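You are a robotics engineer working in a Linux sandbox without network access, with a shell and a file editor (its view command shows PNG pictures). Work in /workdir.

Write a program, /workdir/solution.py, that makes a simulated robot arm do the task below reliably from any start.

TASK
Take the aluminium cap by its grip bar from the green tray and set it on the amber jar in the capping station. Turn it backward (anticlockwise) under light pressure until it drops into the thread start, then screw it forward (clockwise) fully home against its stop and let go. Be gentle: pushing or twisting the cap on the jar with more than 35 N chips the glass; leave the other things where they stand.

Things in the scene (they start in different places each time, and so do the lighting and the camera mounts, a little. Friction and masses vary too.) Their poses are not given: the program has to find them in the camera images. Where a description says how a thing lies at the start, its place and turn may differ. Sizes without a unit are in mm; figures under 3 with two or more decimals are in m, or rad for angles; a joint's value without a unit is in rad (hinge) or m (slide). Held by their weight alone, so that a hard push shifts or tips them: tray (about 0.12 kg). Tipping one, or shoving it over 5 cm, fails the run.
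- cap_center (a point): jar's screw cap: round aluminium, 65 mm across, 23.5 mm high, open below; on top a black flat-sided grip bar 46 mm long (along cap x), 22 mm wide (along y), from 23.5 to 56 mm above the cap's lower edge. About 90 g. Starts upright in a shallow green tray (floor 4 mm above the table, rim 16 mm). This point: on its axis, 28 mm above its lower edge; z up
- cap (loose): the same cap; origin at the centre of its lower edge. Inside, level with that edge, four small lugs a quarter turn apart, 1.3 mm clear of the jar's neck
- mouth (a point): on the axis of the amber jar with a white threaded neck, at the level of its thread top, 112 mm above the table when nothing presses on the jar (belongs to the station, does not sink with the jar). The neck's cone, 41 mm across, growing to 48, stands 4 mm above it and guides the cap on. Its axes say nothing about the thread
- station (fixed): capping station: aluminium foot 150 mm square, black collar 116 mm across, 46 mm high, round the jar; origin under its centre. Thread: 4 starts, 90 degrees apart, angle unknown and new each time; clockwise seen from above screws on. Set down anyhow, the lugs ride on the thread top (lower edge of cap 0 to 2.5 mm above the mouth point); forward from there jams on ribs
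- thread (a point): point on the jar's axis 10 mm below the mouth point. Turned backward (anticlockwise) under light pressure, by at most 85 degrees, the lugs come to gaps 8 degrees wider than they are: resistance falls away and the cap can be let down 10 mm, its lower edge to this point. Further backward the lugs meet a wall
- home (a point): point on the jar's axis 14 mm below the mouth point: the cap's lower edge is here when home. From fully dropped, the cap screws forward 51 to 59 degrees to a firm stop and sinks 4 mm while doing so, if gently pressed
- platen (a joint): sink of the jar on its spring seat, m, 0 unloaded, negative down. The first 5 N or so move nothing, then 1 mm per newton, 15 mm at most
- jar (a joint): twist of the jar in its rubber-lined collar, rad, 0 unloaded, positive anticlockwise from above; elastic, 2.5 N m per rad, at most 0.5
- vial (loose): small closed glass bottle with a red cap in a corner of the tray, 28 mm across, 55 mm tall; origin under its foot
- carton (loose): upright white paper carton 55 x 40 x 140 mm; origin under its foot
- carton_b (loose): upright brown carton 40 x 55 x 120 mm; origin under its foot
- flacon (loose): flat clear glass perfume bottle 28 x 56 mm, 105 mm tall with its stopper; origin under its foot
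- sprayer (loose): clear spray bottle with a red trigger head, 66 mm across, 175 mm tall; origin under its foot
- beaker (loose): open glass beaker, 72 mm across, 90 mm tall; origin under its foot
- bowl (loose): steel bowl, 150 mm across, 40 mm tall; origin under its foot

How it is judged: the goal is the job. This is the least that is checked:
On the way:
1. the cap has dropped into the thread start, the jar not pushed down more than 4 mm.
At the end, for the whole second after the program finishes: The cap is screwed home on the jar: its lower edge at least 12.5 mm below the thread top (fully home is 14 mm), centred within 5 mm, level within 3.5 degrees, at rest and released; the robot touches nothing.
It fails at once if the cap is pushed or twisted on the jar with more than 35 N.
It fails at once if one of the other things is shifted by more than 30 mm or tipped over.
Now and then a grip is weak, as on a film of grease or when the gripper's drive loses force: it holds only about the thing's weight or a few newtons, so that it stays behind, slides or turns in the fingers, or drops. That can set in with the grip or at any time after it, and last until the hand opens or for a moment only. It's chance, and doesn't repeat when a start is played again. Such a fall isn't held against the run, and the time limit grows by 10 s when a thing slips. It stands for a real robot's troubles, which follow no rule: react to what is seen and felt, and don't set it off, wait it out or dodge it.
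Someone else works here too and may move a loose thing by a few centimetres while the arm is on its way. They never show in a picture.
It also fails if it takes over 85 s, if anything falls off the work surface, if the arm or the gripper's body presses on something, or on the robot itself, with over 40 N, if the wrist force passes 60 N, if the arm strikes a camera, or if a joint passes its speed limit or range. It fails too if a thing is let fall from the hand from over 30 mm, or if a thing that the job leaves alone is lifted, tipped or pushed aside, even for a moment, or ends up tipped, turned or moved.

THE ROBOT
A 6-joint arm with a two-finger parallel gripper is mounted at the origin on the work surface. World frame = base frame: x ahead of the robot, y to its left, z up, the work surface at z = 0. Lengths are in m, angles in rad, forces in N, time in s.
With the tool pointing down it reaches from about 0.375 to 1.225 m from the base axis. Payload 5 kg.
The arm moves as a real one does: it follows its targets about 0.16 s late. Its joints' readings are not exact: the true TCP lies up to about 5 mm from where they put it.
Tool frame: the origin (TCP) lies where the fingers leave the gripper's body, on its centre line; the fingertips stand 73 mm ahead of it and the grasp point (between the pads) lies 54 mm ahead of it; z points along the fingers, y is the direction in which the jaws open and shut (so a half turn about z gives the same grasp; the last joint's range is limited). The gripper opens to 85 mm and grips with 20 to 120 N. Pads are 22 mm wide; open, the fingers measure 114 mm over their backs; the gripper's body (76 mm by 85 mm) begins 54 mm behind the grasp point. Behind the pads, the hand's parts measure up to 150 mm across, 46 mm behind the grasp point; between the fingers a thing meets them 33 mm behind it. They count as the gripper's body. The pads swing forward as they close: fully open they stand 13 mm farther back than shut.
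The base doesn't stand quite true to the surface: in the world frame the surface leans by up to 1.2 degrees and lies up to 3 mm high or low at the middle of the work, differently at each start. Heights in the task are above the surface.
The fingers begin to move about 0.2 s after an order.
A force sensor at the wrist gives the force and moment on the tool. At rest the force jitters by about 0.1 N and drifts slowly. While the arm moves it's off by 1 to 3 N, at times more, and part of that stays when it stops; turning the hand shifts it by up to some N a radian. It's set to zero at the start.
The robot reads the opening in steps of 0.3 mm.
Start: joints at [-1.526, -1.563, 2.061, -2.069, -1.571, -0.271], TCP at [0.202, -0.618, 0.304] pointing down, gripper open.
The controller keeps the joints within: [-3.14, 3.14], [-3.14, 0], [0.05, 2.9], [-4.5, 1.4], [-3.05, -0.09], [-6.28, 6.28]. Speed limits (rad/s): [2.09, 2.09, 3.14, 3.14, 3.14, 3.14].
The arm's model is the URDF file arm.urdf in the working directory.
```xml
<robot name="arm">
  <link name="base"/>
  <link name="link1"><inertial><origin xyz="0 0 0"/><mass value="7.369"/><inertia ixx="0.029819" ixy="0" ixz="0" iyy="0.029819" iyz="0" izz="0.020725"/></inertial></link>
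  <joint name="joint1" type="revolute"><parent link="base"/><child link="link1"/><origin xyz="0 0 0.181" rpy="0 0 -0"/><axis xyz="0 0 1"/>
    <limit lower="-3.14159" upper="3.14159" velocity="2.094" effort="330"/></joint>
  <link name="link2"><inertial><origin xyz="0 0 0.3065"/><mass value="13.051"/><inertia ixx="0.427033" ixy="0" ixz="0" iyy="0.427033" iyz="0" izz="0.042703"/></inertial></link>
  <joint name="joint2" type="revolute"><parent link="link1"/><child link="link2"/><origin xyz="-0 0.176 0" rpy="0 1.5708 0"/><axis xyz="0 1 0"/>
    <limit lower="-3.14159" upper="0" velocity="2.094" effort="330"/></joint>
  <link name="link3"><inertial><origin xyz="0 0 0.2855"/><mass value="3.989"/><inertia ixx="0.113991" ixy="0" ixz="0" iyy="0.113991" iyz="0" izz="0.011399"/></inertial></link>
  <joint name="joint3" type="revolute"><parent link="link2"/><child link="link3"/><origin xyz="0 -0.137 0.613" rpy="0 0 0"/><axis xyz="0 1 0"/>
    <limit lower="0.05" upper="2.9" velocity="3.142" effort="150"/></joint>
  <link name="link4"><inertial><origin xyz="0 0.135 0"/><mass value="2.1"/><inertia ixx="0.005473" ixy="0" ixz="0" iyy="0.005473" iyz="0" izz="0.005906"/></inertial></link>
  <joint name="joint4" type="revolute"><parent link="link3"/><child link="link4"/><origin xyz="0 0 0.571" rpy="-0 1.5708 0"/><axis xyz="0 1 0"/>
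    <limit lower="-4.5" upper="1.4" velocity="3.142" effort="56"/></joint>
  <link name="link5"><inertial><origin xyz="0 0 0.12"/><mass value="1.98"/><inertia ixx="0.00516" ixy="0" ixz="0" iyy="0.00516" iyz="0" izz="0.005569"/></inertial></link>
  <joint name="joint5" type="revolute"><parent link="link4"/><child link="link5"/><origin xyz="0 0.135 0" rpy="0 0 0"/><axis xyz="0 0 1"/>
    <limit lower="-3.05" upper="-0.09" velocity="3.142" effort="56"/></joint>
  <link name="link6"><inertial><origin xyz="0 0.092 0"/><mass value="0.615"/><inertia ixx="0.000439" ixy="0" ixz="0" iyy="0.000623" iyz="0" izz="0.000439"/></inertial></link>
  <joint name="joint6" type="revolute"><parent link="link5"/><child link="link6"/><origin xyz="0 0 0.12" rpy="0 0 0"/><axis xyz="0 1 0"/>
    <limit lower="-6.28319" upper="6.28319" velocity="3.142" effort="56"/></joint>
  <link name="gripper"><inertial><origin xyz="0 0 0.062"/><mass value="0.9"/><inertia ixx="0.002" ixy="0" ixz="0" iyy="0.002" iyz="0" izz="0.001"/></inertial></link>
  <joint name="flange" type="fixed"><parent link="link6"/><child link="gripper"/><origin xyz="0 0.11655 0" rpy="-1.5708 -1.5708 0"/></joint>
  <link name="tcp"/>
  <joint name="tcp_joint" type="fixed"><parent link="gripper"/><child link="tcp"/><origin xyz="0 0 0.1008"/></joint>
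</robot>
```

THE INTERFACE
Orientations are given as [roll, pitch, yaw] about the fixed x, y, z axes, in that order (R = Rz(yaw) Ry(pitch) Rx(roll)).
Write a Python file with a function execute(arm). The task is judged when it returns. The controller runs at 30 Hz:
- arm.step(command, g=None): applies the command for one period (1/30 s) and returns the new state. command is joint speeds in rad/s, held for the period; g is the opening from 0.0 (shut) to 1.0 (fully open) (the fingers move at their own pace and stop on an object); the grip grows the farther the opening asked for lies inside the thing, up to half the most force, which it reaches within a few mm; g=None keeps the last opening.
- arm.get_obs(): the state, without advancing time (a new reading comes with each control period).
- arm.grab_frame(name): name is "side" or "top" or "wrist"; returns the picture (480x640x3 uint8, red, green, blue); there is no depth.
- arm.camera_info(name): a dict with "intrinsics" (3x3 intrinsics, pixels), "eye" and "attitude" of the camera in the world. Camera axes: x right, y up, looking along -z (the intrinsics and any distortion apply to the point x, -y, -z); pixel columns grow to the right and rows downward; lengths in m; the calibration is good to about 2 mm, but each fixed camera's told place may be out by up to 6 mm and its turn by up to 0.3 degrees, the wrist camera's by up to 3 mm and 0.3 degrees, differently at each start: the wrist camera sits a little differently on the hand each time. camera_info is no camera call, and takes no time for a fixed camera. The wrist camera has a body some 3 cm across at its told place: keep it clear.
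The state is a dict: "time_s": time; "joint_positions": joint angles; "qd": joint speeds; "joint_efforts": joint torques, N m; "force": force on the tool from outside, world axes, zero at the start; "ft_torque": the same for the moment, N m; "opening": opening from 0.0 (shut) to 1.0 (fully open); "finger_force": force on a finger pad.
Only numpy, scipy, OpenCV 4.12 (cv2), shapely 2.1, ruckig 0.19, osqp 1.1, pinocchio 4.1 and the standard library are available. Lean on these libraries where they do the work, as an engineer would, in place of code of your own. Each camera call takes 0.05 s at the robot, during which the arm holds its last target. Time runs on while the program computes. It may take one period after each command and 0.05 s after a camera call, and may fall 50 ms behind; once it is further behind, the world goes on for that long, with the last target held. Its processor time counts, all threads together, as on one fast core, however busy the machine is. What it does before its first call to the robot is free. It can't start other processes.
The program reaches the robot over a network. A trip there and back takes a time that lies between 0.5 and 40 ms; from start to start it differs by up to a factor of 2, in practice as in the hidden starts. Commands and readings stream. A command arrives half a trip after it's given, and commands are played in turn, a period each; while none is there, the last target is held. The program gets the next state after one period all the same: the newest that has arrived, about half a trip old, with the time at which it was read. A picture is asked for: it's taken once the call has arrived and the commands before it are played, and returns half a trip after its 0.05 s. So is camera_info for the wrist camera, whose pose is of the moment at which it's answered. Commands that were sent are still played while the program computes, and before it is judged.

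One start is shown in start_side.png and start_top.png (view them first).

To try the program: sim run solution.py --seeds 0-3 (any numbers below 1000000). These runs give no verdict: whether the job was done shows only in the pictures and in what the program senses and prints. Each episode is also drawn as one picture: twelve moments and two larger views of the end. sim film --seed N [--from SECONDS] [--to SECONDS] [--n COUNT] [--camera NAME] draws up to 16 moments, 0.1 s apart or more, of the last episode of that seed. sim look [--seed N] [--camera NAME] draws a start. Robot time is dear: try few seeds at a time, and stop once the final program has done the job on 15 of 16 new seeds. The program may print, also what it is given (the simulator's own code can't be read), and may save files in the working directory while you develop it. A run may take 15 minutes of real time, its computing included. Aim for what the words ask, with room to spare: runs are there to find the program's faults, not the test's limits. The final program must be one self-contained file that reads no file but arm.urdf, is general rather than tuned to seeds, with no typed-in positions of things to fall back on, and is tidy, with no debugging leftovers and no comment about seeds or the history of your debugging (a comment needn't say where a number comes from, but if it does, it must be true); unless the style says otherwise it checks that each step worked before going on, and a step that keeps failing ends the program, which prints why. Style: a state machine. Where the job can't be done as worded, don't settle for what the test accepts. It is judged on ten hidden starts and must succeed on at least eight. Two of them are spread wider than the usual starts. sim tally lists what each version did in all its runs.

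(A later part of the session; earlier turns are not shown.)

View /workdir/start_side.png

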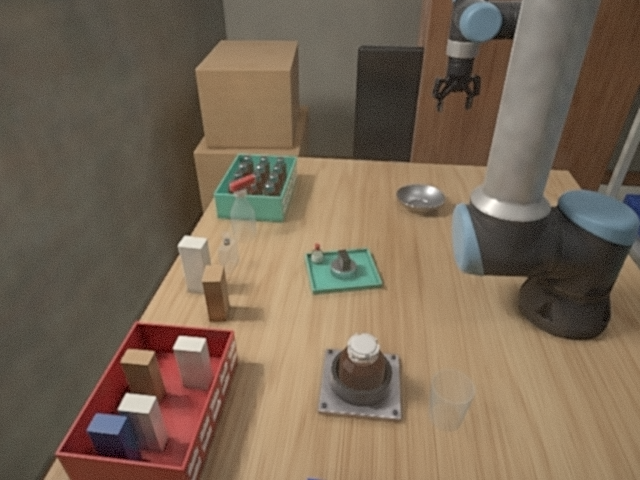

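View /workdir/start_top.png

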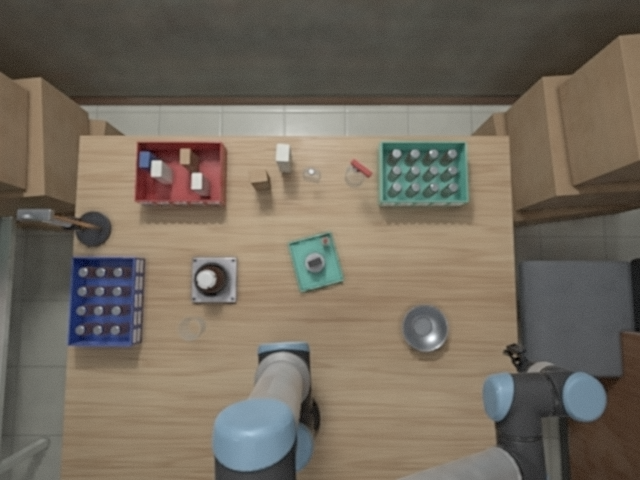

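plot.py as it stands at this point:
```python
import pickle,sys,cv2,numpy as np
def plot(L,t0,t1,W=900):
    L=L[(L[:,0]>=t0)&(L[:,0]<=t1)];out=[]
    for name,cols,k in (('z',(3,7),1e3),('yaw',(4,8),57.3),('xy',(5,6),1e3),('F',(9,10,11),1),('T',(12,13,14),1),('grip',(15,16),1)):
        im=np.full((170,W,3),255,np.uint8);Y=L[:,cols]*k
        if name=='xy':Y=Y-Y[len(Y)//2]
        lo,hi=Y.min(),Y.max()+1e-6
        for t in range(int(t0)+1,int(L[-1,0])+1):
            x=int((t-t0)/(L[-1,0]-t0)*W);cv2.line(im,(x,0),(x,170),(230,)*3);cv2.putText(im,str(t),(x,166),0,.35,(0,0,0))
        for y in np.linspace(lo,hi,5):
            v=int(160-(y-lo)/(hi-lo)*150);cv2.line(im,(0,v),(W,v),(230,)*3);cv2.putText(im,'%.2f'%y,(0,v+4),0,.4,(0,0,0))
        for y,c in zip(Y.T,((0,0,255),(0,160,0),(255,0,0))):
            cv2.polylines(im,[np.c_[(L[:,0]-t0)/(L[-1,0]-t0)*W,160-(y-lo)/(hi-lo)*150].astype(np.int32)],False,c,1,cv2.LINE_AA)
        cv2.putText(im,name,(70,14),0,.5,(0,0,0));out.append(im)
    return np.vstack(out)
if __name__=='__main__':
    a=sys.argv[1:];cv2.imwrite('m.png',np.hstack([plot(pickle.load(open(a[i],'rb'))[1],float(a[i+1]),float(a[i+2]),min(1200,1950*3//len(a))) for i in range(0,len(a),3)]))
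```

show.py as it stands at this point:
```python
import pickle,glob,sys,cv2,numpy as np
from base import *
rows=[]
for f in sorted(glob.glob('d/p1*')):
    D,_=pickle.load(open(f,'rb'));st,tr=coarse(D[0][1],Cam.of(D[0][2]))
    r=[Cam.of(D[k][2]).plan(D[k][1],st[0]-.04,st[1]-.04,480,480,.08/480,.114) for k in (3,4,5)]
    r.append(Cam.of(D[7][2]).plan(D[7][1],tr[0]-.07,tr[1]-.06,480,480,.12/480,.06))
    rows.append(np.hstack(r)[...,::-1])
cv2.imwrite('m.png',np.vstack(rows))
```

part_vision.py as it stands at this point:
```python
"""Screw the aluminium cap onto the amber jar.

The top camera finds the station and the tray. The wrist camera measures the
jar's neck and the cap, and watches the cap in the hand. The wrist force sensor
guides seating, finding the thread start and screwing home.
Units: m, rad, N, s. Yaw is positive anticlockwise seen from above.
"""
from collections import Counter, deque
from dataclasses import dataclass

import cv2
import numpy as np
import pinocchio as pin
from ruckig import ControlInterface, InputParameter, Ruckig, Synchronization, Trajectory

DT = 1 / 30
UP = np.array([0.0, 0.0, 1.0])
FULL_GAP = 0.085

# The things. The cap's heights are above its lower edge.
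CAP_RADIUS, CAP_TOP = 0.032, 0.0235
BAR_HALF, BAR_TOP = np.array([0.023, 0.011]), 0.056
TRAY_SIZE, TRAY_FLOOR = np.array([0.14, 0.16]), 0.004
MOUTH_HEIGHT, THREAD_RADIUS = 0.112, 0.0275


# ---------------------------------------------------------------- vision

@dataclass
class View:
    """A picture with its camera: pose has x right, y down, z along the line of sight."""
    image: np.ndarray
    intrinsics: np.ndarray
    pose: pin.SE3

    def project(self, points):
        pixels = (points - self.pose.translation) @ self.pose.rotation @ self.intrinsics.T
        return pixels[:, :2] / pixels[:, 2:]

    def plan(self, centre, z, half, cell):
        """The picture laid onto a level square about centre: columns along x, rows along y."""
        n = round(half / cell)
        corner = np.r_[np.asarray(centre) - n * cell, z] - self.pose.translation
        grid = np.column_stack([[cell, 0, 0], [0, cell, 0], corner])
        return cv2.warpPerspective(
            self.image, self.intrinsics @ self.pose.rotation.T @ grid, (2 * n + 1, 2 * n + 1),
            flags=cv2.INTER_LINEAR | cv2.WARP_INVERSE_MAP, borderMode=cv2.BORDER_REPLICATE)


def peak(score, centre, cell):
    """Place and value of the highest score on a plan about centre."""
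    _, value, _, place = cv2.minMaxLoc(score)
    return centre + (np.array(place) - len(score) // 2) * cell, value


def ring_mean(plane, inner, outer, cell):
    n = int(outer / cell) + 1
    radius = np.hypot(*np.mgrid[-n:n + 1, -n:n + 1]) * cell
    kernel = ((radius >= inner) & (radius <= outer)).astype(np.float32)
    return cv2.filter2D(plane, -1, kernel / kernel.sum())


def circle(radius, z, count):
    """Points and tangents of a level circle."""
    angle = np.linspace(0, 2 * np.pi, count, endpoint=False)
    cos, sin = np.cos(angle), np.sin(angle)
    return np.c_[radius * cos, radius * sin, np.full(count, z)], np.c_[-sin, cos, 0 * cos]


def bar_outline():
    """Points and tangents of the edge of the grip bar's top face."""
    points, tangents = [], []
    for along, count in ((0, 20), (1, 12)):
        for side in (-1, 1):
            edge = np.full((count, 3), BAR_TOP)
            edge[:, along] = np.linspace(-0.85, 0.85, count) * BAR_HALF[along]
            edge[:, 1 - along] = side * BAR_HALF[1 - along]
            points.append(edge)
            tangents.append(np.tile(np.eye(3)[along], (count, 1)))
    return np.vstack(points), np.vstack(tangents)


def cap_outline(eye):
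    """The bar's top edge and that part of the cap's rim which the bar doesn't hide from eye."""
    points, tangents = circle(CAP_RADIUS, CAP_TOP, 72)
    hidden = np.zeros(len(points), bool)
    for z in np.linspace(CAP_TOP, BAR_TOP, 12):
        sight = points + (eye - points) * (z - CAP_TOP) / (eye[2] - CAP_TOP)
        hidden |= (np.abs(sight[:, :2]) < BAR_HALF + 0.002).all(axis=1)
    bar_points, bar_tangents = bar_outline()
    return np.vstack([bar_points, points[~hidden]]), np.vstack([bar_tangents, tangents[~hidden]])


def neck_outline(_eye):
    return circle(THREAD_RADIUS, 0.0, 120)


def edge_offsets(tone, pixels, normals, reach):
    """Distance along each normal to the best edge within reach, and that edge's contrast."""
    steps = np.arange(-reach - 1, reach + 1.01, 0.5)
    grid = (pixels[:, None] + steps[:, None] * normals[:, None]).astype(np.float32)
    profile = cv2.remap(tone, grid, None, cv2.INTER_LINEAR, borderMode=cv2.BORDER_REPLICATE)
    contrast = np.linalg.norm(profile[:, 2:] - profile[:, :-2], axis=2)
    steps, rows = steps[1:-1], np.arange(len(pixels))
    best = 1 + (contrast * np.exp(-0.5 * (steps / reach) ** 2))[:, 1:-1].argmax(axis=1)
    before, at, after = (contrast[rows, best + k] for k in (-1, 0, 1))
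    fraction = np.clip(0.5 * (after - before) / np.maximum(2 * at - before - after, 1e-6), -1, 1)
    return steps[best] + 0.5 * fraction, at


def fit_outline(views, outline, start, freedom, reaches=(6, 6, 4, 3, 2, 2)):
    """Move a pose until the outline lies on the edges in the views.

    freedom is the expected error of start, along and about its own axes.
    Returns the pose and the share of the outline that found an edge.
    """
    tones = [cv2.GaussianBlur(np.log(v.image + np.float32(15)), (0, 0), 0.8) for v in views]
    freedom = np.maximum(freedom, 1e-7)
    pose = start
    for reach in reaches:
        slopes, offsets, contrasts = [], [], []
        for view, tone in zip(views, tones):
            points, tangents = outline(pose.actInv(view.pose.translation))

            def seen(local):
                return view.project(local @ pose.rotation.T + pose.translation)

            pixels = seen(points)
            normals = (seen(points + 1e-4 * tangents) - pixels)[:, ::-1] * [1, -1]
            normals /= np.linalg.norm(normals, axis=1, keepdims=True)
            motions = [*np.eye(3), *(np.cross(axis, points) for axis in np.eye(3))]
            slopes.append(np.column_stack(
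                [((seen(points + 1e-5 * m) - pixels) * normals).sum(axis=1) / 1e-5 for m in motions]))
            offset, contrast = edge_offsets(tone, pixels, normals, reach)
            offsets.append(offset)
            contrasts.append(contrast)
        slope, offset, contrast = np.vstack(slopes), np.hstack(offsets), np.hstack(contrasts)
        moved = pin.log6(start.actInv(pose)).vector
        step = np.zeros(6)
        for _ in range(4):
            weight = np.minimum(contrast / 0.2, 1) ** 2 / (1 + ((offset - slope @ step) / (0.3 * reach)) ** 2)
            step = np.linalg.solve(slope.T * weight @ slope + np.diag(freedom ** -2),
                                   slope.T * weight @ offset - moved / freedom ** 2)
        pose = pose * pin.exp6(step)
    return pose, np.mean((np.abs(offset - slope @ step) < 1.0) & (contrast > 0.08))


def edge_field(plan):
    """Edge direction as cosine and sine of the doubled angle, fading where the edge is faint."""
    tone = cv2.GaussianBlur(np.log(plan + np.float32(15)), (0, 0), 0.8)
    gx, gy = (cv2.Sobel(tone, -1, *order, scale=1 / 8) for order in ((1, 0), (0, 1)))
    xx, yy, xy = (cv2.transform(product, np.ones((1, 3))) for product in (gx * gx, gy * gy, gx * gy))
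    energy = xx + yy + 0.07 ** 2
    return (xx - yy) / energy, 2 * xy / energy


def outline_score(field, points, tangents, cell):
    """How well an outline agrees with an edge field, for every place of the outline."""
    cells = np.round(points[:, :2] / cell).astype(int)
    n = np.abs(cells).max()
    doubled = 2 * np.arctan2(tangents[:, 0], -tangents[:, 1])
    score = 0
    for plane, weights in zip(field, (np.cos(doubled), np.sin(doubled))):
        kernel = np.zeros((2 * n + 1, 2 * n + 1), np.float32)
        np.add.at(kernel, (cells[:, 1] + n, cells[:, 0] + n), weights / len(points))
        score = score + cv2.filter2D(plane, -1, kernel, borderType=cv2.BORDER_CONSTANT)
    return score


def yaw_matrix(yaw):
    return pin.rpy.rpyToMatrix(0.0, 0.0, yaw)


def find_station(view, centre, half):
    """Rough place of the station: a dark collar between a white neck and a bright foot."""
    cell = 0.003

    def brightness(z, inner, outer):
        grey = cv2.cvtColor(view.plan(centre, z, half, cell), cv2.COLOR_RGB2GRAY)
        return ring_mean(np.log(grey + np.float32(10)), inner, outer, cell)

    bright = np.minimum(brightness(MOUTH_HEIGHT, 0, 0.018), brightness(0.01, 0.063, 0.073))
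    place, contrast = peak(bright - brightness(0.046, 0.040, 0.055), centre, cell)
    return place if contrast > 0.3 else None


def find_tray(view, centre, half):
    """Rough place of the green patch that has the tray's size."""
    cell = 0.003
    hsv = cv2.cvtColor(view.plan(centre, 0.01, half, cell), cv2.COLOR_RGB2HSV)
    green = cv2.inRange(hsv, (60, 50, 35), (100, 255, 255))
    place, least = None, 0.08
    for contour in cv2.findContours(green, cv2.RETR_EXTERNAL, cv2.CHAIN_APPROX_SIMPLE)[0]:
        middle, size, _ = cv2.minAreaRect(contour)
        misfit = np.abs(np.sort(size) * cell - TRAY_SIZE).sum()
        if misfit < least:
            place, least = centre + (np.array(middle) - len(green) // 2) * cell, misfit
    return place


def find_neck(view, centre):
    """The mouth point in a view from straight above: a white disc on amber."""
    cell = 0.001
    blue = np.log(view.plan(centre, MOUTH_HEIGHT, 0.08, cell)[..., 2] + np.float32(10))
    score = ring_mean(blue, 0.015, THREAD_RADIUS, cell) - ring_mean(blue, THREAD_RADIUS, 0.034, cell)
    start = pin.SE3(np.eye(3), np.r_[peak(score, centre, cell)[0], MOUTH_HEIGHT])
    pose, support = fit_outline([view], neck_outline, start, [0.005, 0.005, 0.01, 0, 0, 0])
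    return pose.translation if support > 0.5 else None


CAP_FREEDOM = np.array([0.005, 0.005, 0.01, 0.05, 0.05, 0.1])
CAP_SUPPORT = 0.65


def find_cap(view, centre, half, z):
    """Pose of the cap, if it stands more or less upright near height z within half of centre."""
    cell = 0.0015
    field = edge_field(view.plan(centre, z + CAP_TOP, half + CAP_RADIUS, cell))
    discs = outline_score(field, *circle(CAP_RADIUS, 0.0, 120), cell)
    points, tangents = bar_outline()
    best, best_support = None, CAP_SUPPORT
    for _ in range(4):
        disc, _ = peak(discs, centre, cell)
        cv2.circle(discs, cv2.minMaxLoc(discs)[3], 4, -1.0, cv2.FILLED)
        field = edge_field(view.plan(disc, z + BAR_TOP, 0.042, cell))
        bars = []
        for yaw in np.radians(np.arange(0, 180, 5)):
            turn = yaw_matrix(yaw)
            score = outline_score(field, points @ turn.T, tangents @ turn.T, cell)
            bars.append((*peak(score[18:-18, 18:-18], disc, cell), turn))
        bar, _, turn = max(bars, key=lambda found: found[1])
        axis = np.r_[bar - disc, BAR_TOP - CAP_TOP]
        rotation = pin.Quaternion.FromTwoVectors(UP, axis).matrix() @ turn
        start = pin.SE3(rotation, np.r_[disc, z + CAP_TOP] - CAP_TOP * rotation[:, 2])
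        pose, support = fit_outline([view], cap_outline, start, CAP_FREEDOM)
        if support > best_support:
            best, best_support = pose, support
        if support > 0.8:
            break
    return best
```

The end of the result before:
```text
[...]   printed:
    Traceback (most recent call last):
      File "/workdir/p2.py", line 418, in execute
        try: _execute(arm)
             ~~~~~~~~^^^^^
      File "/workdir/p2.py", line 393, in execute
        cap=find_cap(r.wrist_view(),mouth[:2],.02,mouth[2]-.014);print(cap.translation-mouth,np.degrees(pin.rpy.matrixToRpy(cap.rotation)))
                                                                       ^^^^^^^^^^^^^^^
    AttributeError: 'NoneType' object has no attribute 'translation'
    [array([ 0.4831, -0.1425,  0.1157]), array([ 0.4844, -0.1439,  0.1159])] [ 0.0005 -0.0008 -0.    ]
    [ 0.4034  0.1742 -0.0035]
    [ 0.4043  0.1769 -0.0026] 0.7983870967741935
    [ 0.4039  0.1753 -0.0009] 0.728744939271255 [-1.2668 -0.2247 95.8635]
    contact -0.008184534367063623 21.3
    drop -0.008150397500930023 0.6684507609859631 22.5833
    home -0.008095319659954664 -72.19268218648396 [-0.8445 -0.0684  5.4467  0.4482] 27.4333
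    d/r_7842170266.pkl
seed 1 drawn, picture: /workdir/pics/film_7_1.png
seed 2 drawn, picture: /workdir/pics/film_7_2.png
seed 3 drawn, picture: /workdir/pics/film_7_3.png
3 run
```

```bash
cd /workdir; python plot.py d/r_7845333389.pkl 16.5 28 d/r_7839984435.pkl 17.5 28 d/r_7842170266.pkl 18 30; cat > show.py <<'E'
import pickle,sys,cv2,numpy as np
ks=[int(k) for k in sys.argv[1].split(',')]
rows=[]
for f in sys.argv[2:]:
    P,_=pickle.load(open(f,'rb'));print([round(p[0],1) for p in P]);rows+= [P[k][1][...,::-1] for k in ks]
while len(rows)%3: rows.append(rows[0]*0)
cv2.imwrite('m2.png',np.vstack([np.hstack(rows[i:i+3]) for i in range(0,len(rows),3)]))
E
python show.py 1,4,6,7,9,-1 d/r_7845333389.pkl
```

View /workdir/m.png

View /workdir/m2.png

```text
[0.0, 2.2, 5.0, 6.9, 9.6, 10.8, 12.1, 13.5, 15.7, 20.0, 21.3, 25.7, 28.2, 29.3]
```

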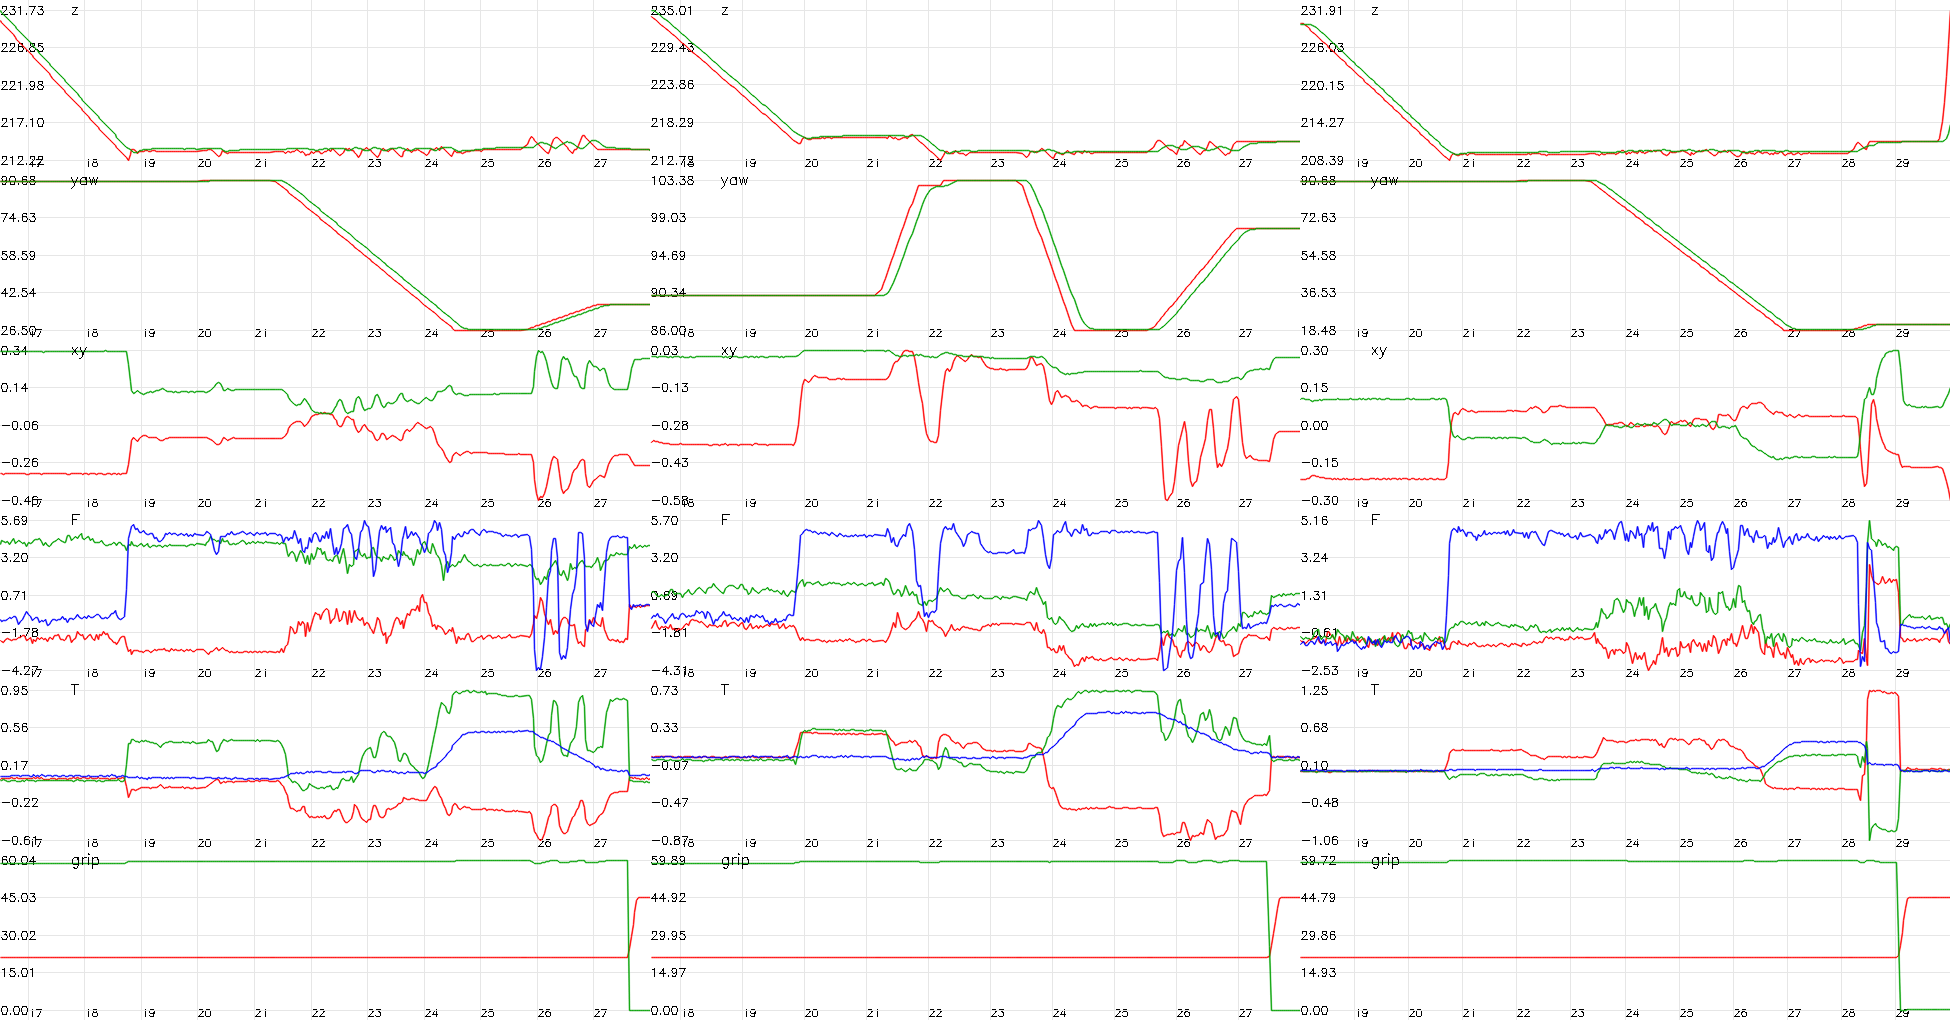

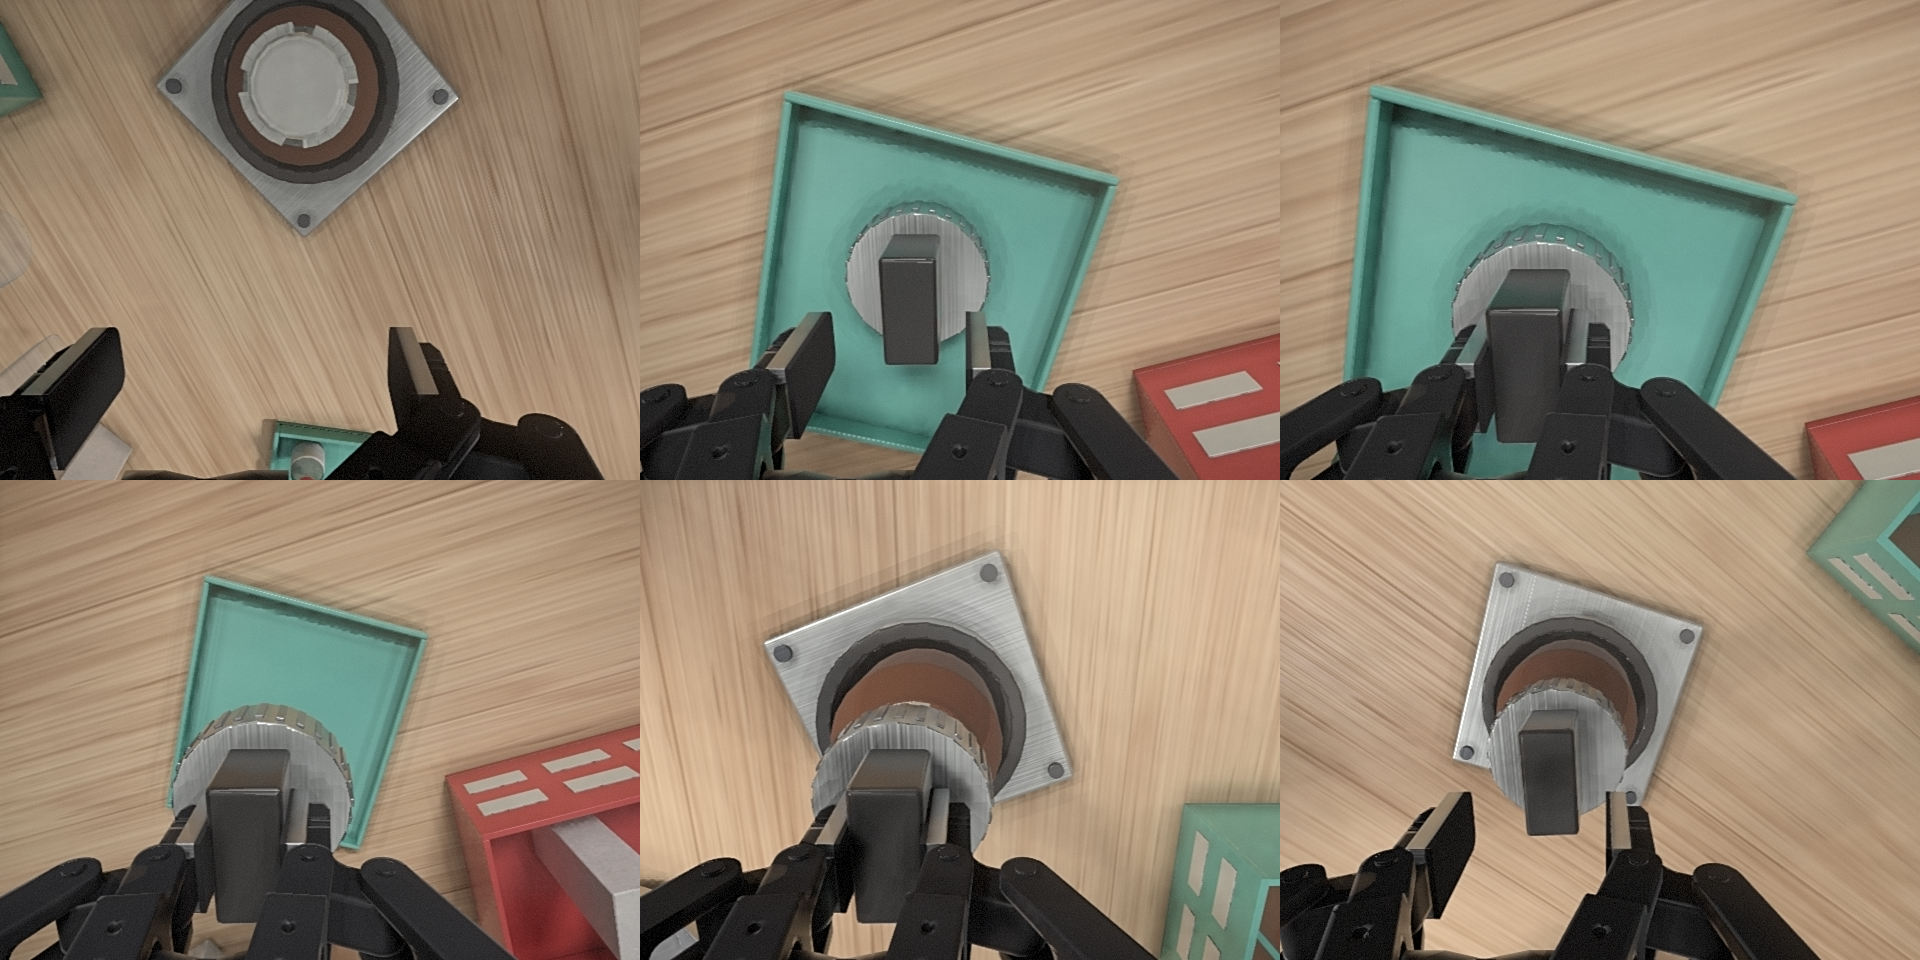

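```bash
cd /workdir; cat > t2.py <<'E'
import pickle,sys
from part_vision import *
import part_vision as pv
np.set_printoptions(precision=4,suppress=True)
def V(p): return View(p[1],p[2],pin.SE3(p[3]))
def ov(v,pose,outline=None,h=110,S=3):
    pts,_=(outline or pv.cap_outline)(pose.actInv(v.pose.translation));px=v.project(pts@pose.rotation.T+pose.translation)
    c=v.project(pose.act(np.array([0,0,.03]))[None])[0].round()
    M=np.array([[S,0,(h-c[0])*S],[0,S,(h-c[1])*S]],float);im=cv2.warpAffine(v.image[...,::-1].copy(),M,(2*h*S,2*h*S),flags=cv2.INTER_CUBIC)
    for p in px: cv2.circle(im,tuple((M@np.r_[p,1]).round().astype(int)),1,(0,0,255),-1)
    return im
if __name__=='__main__':
  rows=[]
  for f in ('d/r_7845333389.pkl','d/r_7839984435.pkl','d/r_7842170266.pkl'):
    P,_=pickle.load(open(f,'rb'));c=find_cap(V(P[3]),P[3][4][:2,3],.1,.004)
    c2,s=fit_outline([V(P[3]),V(P[4])],cap_outline,c,CAP_FREEDOM)
    c3,s=fit_outline([V(P[6])],cap_outline,c2,CAP_FREEDOM);print(pin.SE3(P[6][4]).actInv(c3.translation),s)
    rows.append(np.hstack([ov(V(P[3]),c2),ov(V(P[4]),c2),ov(V(P[6]),c3)]))
  cv2.imwrite('m.png',np.vstack(rows[1:]))
E
python t2.py
```

View /workdir/m.png

```text
[-0.0001 -0.0002  0.1021] 0.5573770491803278
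[ 0.0023 -0.0011  0.102 ] 0.6341463414634146
[ 0.     -0.0003  0.1018] 0.4634146341463415
```

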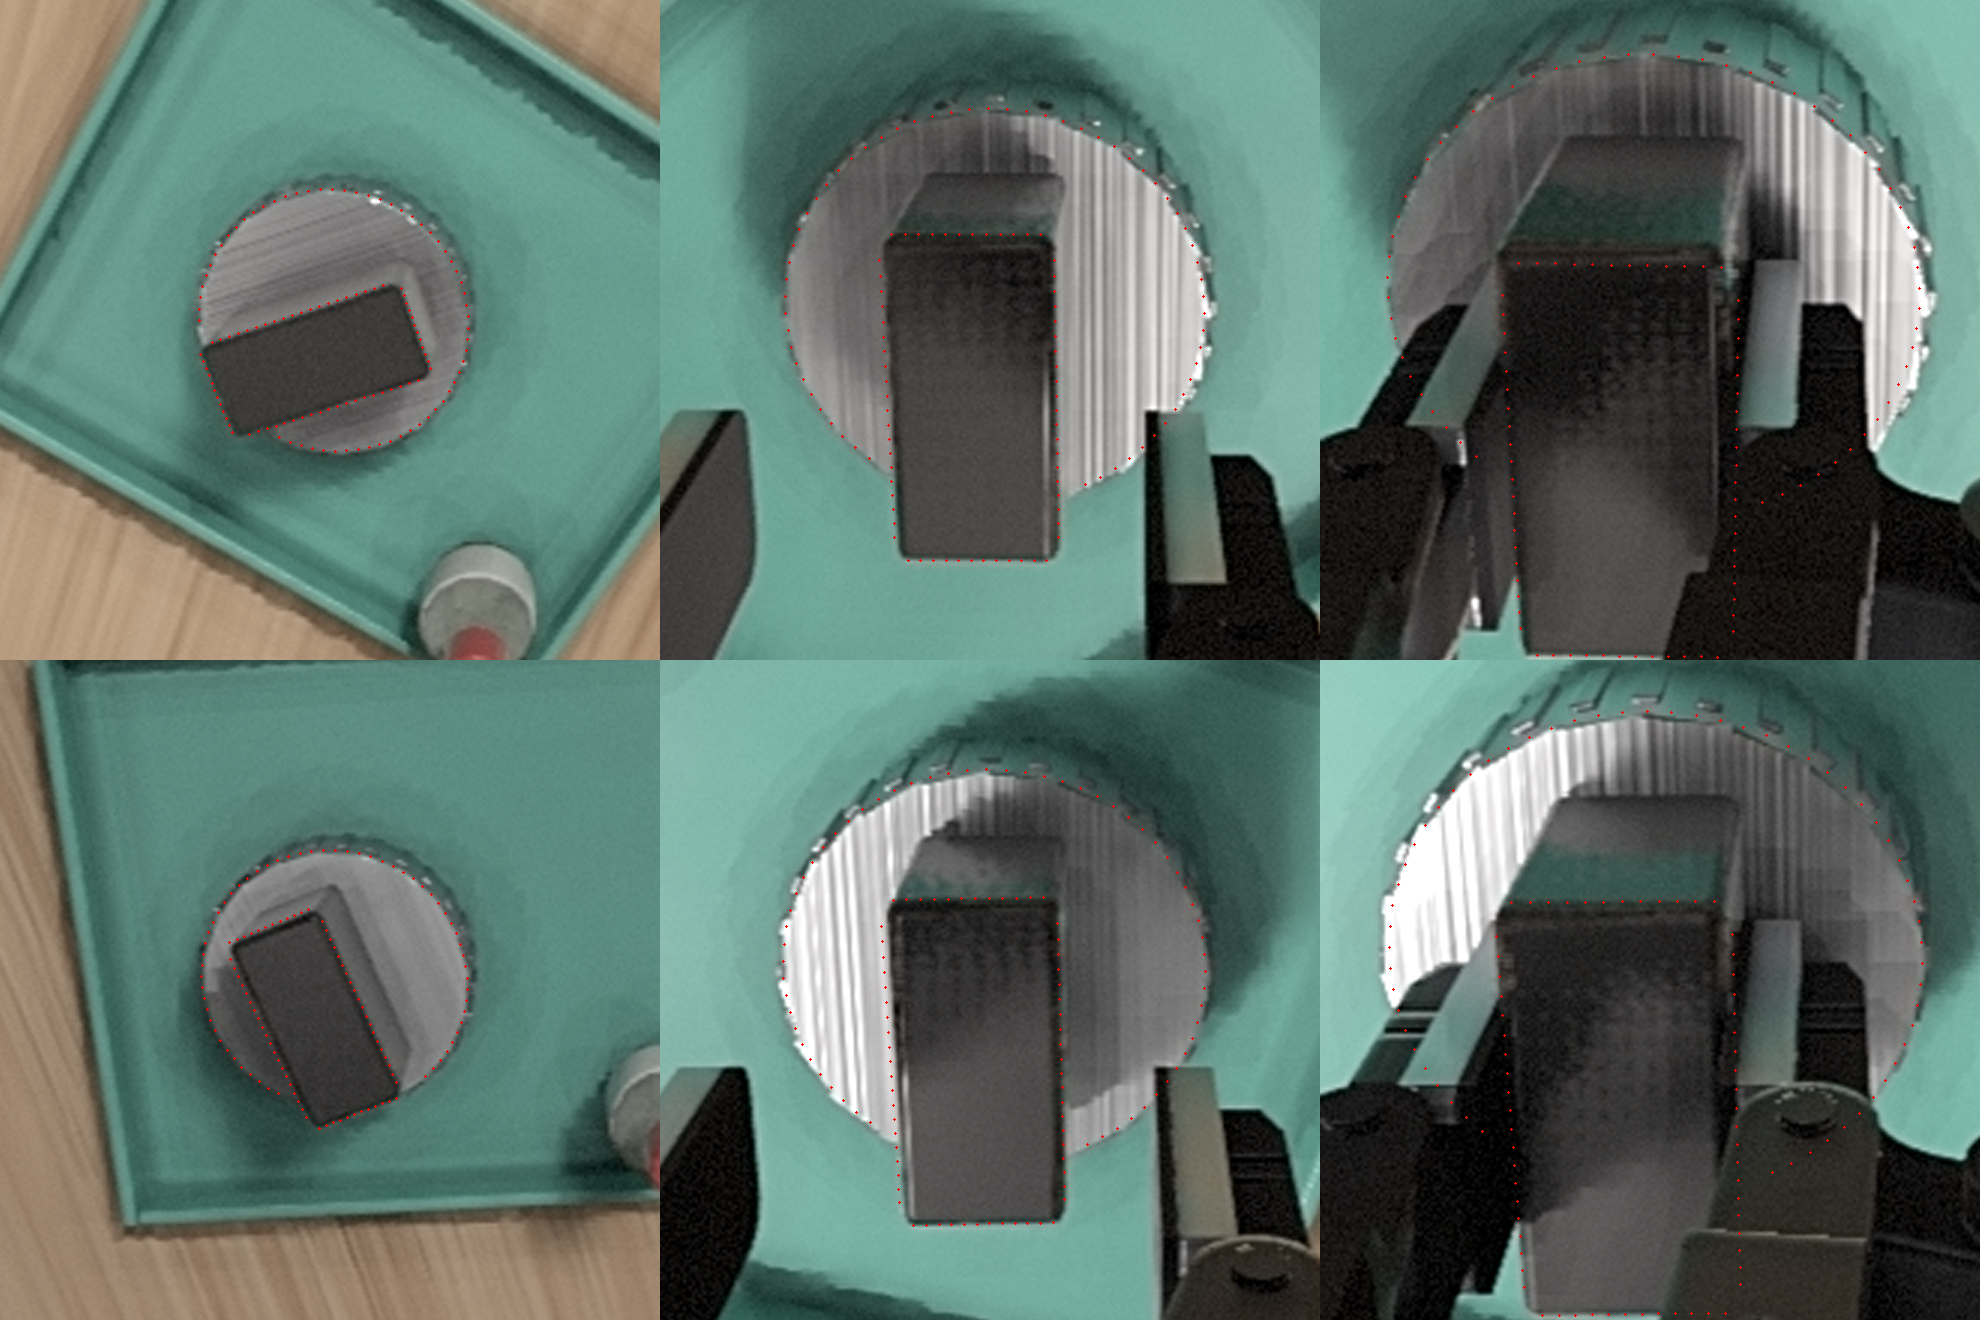

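```bash
cd /workdir; python - <<'E'
s=open('part_vision.py').read()
s=s.replace("MOUTH_HEIGHT, THREAD_RADIUS = 0.112, 0.0275","MOUTH_HEIGHT, THREAD_RADIUS = 0.112, 0.0285")
s=s.replace("""    contrast = np.linalg.norm(profile[:, 2:] - profile[:, :-2], axis=2)
""","""    level = profile.mean(axis=(1, 2))[:, None] + 15
    contrast = np.linalg.norm(profile[:, 2:] - profile[:, :-2], axis=2) / level
""")
s=s.replace("tones = [cv2.GaussianBlur(np.log(v.image + np.float32(15)), (0, 0), 0.8) for v in views]","tones = [cv2.GaussianBlur(view.image.astype(np.float32), (0, 0), 0.8) for view in views]")
open('part_vision.py','w').write(s)
E
cat > t3.py <<'E'
from t2 import *
R=[pickle.load(open(f,'rb'))[0] for f in ('d/r_7845333389.pkl','d/r_7839984435.pkl','d/r_7842170266.pkl')]
for P in R: print([find_neck(V(P[k]),P[k][3][:2,3]) for k in (1,2)])
C=[find_cap(V(P[3]),P[3][4][:2,3],.1,.004) for P in R]
for r in (.0315,.032,.0325):
 for d in (0,.0003,.0006):
  for zt in (.056,.0555):
    pv.CAP_RADIUS=r;pv.BAR_HALF=np.array([.023,.011])-d;pv.BAR_TOP=zt;o=[];S=[]
    for P,c in zip(R,C):
        j,s=fit_outline([V(P[3]),V(P[4])],cap_outline,c,CAP_FREEDOM);S.append(s)
        a=[fit_outline([V(P[k])],cap_outline,j,CAP_FREEDOM)[0] for k in (3,4)]
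        o.append([j.translation[2],a[0].translation[2]-j.translation[2],a[1].translation[2]-j.translation[2],np.linalg.norm((a[0].translation-a[1].translation)[:2])])
    print(r,d,zt,np.round(S,2),(np.array(o)*1e3).round(1).tolist())
E
python t3.py
```

```text
[array([ 0.5281, -0.2241,  0.1112]), array([ 0.5242, -0.2265,  0.1116])]
[array([0.4486, 0.1631, 0.1122]), array([0.4542, 0.1592, 0.1127])]
[array([ 0.483 , -0.1425,  0.1068]), array([ 0.4845, -0.144 ,  0.1071])]
0.0315 0 0.056 [0.85 0.77 0.74] [[2.1, -0.5, -0.3, 0.6], [2.0, 0.8, 0.1, 0.3], [-0.8, 0.3, -1.2, 1.8]]
0.0315 0 0.0555 [0.83 0.79 0.77] [[2.6, -0.6, -0.1, 0.8], [2.5, 0.7, -0.6, 1.7], [-0.4, 0.2, -0.9, 1.2]]
0.0315 0.0003 0.056 [0.86 0.81 0.75] [[2.5, 1.4, 0.9, 0.5], [2.4, 2.4, 1.1, 0.7], [-0.5, 1.5, 0.5, 0.8]]
0.0315 0.0003 0.0555 [0.9  0.79 0.77] [[3.0, 1.2, 0.8, 0.7], [3.0, 2.3, 1.2, 0.9], [-0.0, 1.4, 0.6, 0.5]]
0.0315 0.0006 0.056 [0.79 0.68 0.7 ] [[3.3, 3.0, 1.6, 1.0], [3.6, 3.3, 2.2, 1.9], [-0.0, 2.4, 2.5, 1.0]]
0.0315 0.0006 0.0555 [0.79 0.64 0.7 ] [[3.6, 2.9, 1.6, 1.2], [3.6, 3.7, 2.6, 2.2], [0.3, 2.4, 2.7, 1.3]]
0.032 0 0.056 [0.88 0.8  0.73] [[2.0, -2.7, -1.4, 1.5], [1.9, -1.9, -1.1, 2.3], [-0.9, -2.7, -1.5, 3.0]]
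0.032 0 0.0555 [0.88 0.81 0.73] [[2.4, -2.7, -1.3, 1.4], [2.4, -1.9, -1.0, 1.9], [-0.6, -2.7, -1.3, 2.5]]
0.032 0.0003 0.056 [0.9  0.83 0.73] [[2.4, -0.7, -0.3, 0.9], [2.4, 0.1, 0.4, 0.8], [-0.7, -1.6, 0.3, 1.9]]
0.032 0.0003 0.0555 [0.92 0.81 0.78] [[2.9, -0.7, -0.2, 0.7], [2.8, 0.1, 0.6, 0.6], [-0.4, -1.4, 0.5, 1.6]]
0.032 0.0006 0.056 [0.86 0.67 0.61] [[3.0, 1.2, 0.2, 0.9], [2.9, 1.1, 1.9, 0.6], [-0.6, -0.3, 1.8, 1.4]]
0.032 0.0006 0.0555 [0.82 0.66 0.64] [[3.4, 1.4, 0.6, 0.7], [3.4, 1.0, 1.8, 0.4], [-0.3, -0.1, 2.2, 1.4]]
0.0325 0 0.056 [0.75 0.73 0.69] [[1.7, -5.0, -2.5, 3.0], [1.7, -3.8, -1.8, 3.1], [-1.4, -5.5, -2.0, 4.6]]
0.0325 0 0.0555 [0.75 0.75 0.69] [[2.2, -5.0, -2.8, 2.8], [2.1, -3.9, -1.7, 2.8], [-1.1, -5.5, -1.8, 4.3]]
0.0325 0.0003 0.056 [0.77 0.77 0.73] [[2.3, -2.9, -1.5, 2.6], [2.1, -2.7, -0.1, 2.1], [-1.4, -3.8, 0.1, 3.7]]
0.0325 0.0003 0.0555 [0.79 0.77 0.73] [[2.9, -3.2, -0.9, 2.5], [2.5, -2.8, 0.1, 1.6], [-1.0, -3.7, 0.5, 3.4]]
0.0325 0.0006 0.056 [0.68 0.64 0.59] [[3.0, -2.0, -0.1, 3.0], [2.8, -3.3, 1.0, 1.9], [-1.0, -7.3, 1.6, 3.8]]
0.0325 0.0006 0.0555 [0.68 0.65 0.57] [[3.5, -3.0, 0.2, 2.9], [3.3, -3.7, 1.2, 1.6], [-0.6, -7.7, 1.8, 3.7]]
```

```bash
cd /workdir; python - <<'E'
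s=open('part_vision.py').read()
s=s.replace("""# The things. The cap's heights are above its lower edge.
CAP_RADIUS, CAP_TOP = 0.032, 0.0235
BAR_HALF, BAR_TOP = np.array([0.023, 0.011]), 0.056""","""# The things, as their rounded edges show in pictures. The cap's heights are above its lower edge.
CAP_RADIUS, CAP_TOP = 0.0318, 0.0235
BAR_HALF, BAR_TOP = np.array([0.0227, 0.0107]), 0.0556""")
s=s.replace('''def neck_outline''','''def held_outline(_eye):
    """What the wrist camera sees of a held cap: the near rim, the bar's near foot and its far top edge."""
    rim, rim_tangents = circle(CAP_RADIUS, CAP_TOP, 96)
    near = rim[:, 0] > 0.004
    foot = np.linspace([BAR_HALF[0], -0.008, CAP_TOP], [BAR_HALF[0], 0.008, CAP_TOP], 14)
    far = np.linspace([-BAR_HALF[0], -0.003, BAR_TOP], [-BAR_HALF[0], 0.008, BAR_TOP], 14)
    return np.vstack([rim[near], foot, far]), np.vstack([rim_tangents[near], np.tile([0, 1, 0], (28, 1))])


def neck_outline''')
open('part_vision.py','w').write(s)
E
cat > t4.py <<'E'
from t2 import *
R=[pickle.load(open(f,'rb'))[0] for f in ('d/r_7845333389.pkl','d/r_7839984435.pkl','d/r_7842170266.pkl')]
rows=[]
for P in R:
    ref=pin.SE3(np.diag([1.,-1,-1]),np.array([0,0,.102]));row=[]
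    for k in range(6,12):
        v=View(P[k][1],P[k][2],pin.SE3(P[k][4]).actInv(pin.SE3(P[k][3])))
        p,s=fit_outline([v],held_outline,ref,[.003,.001,.005,0,.05,0],reaches=(8,8,6,4,3,2,2))
        print(k,(p.translation*1e3).round(1),np.degrees(pin.log3(ref.rotation.T@p.rotation)).round(1),round(s,2))
        if k==6: ref=p
        if k in (6,8,10): row.append(ov(v,p,held_outline,125,2))
    rows.append(np.hstack(row))
cv2.imwrite('m.png',np.vstack(rows))
E
python t4.py
```

View /workdir/m.png

```text
6 [ -0.6  -0.2 101.1] [-0.   0.1 -0. ] 0.74
7 [ -0.2  -0.3 101.4] [-0.  -1.2  0. ] 0.82
8 [  1.2  -0.4 101.1] [ 0.  -3.2 -0. ] 0.75
9 [  1.3  -0.4 101. ] [ 0.  -3.2 -0. ] 0.77
10 [  1.3  -0.3 101.1] [ 0.  -3.4 -0. ] 0.74
11 [ -0.3  -0.3 101.2] [ 0.  -0.8  0. ] 0.74
6 [  1.9  -0.5 101. ] [-0.  -1.9 -0. ] 0.7
7 [  2.6  -0.5 101.1] [-0.  -1.3  0. ] 0.75
8 [  3.1   0.4 101.4] [ 0.  -3.3 -0. ] 0.71
9 [  1.2  -0.2 101.8] [ 0.  -0.1 -0. ] 0.74
10 [  3.3   0.6 100.9] [ 0.  -3.2 -0. ] 0.66
11 [  1.1  -0.1 101.7] [ 0. -0. -0.] 0.74
6 [  0.1  -0.4 102. ] [-0.  -1.2 -0. ] 0.77
7 [  1.3   0.4 101.4] [ 0.  -1.4  0. ] 0.81
8 [  1.2   0.6 101.3] [ 0.  -1.4  0. ] 0.62
9 [ -0.1  -0.1 101.4] [0.  0.7 0. ] 0.77
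10 [  0.   -0.2 101.5] [0.  0.4 0. ] 0.77
11 [  0.1  -0.3 101.4] [-0.   0.4  0. ] 0.75
```

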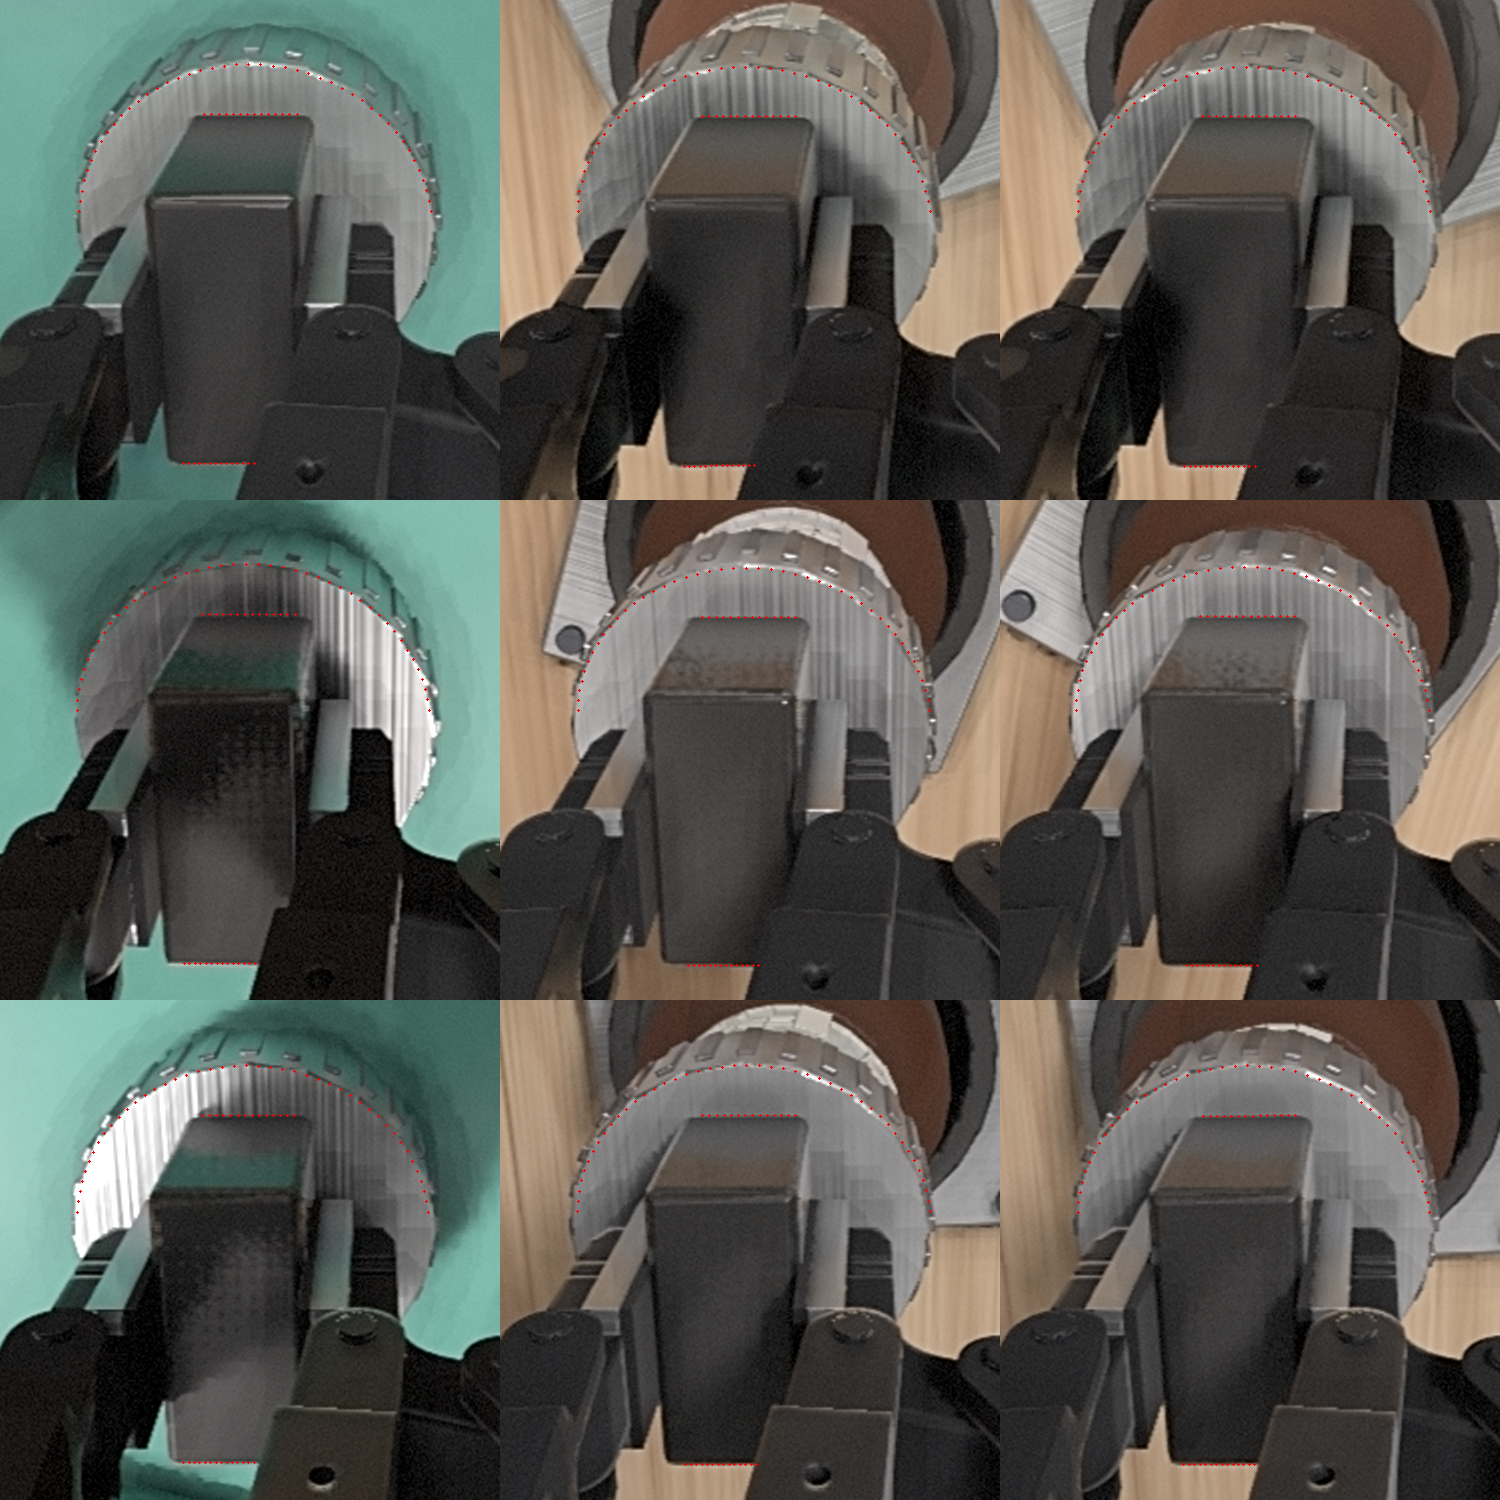

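```bash
cd /workdir; python - <<'E'
s=open('part_vision.py').read()
a=s.index('def held_outline');b=s.index('def neck_outline')
s=s[:a]+'''def held_outline(_eye):
    """What the wrist camera sees of a held cap: the near rim and three cross edges of the bar."""
    rim, rim_tangents = circle(CAP_RADIUS, CAP_TOP, 60)
    near = rim[:, 0] > 0.004
    end = BAR_HALF[0]
    bar = np.vstack([np.linspace([x, first, z], [x, 0.008, z], 14) for x, first, z in
                     ((end, -0.008, CAP_TOP), (end, -0.008, BAR_TOP), (-end, -0.003, BAR_TOP))])
    return np.vstack([rim[near], bar]), np.vstack([rim_tangents[near], np.tile([0, 1, 0], (len(bar), 1))])


'''+s[b:]
open('part_vision.py','w').write(s)
E
sed -i 's/print(k,(p.translation\*1e3)/print(k,(p.act(np.array([0,0,.04]))*1e3)/' t4.py; python t4.py
```

```text
6 [-0.6 -0.2 61.2] [0. 0. 0.] 0.81
7 [-0.7 -0.3 61.2] [0.  0.1 0. ] 0.88
8 [-0.8 -0.2 61.2] [ 0.  -0.7 -0. ] 0.81
9 [-0.7 -0.1 61.3] [ 0.  -0.1  0. ] 0.84
10 [-0.7 -0.1 61.2] [ 0. -0.  0.] 0.83
11 [-0.4 -0.6 60.9] [0.  1.2 0. ] 0.77
6 [ 0.3 -0.4 61.4] [ 0. -2.  0.] 0.68
7 [ 1.1 -0.4 60.8] [-0.  4. -0.] 0.84
8 [ 0.1 -0.4 61.6] [-0.   2.7 -0. ] 0.88
9 [ 0.1 -0.4 61.6] [-0.   2.6 -0. ] 0.83
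10 [ 0.8 -0.5 60.8] [-0.   4.8 -0. ] 0.87
11 [ 0.1 -0.4 61.7] [-0.   2.6 -0. ] 0.86
6 [-0.1 -0.7 61.5] [-0.   1.8 -0. ] 0.81
7 [ 0.2  0.1 60.9] [ 0. -0.  0.] 0.87
8 [-0.  -0.3 61. ] [0.  0.4 0. ] 0.91
9 [-0.  -0.3 61. ] [0.  0.2 0. ] 0.91
10 [-0.  -0.3 61. ] [0.  0.2 0. ] 0.91
11 [-0.6 -0.2 61.5] [ 0. -2.  0.] 0.86
```

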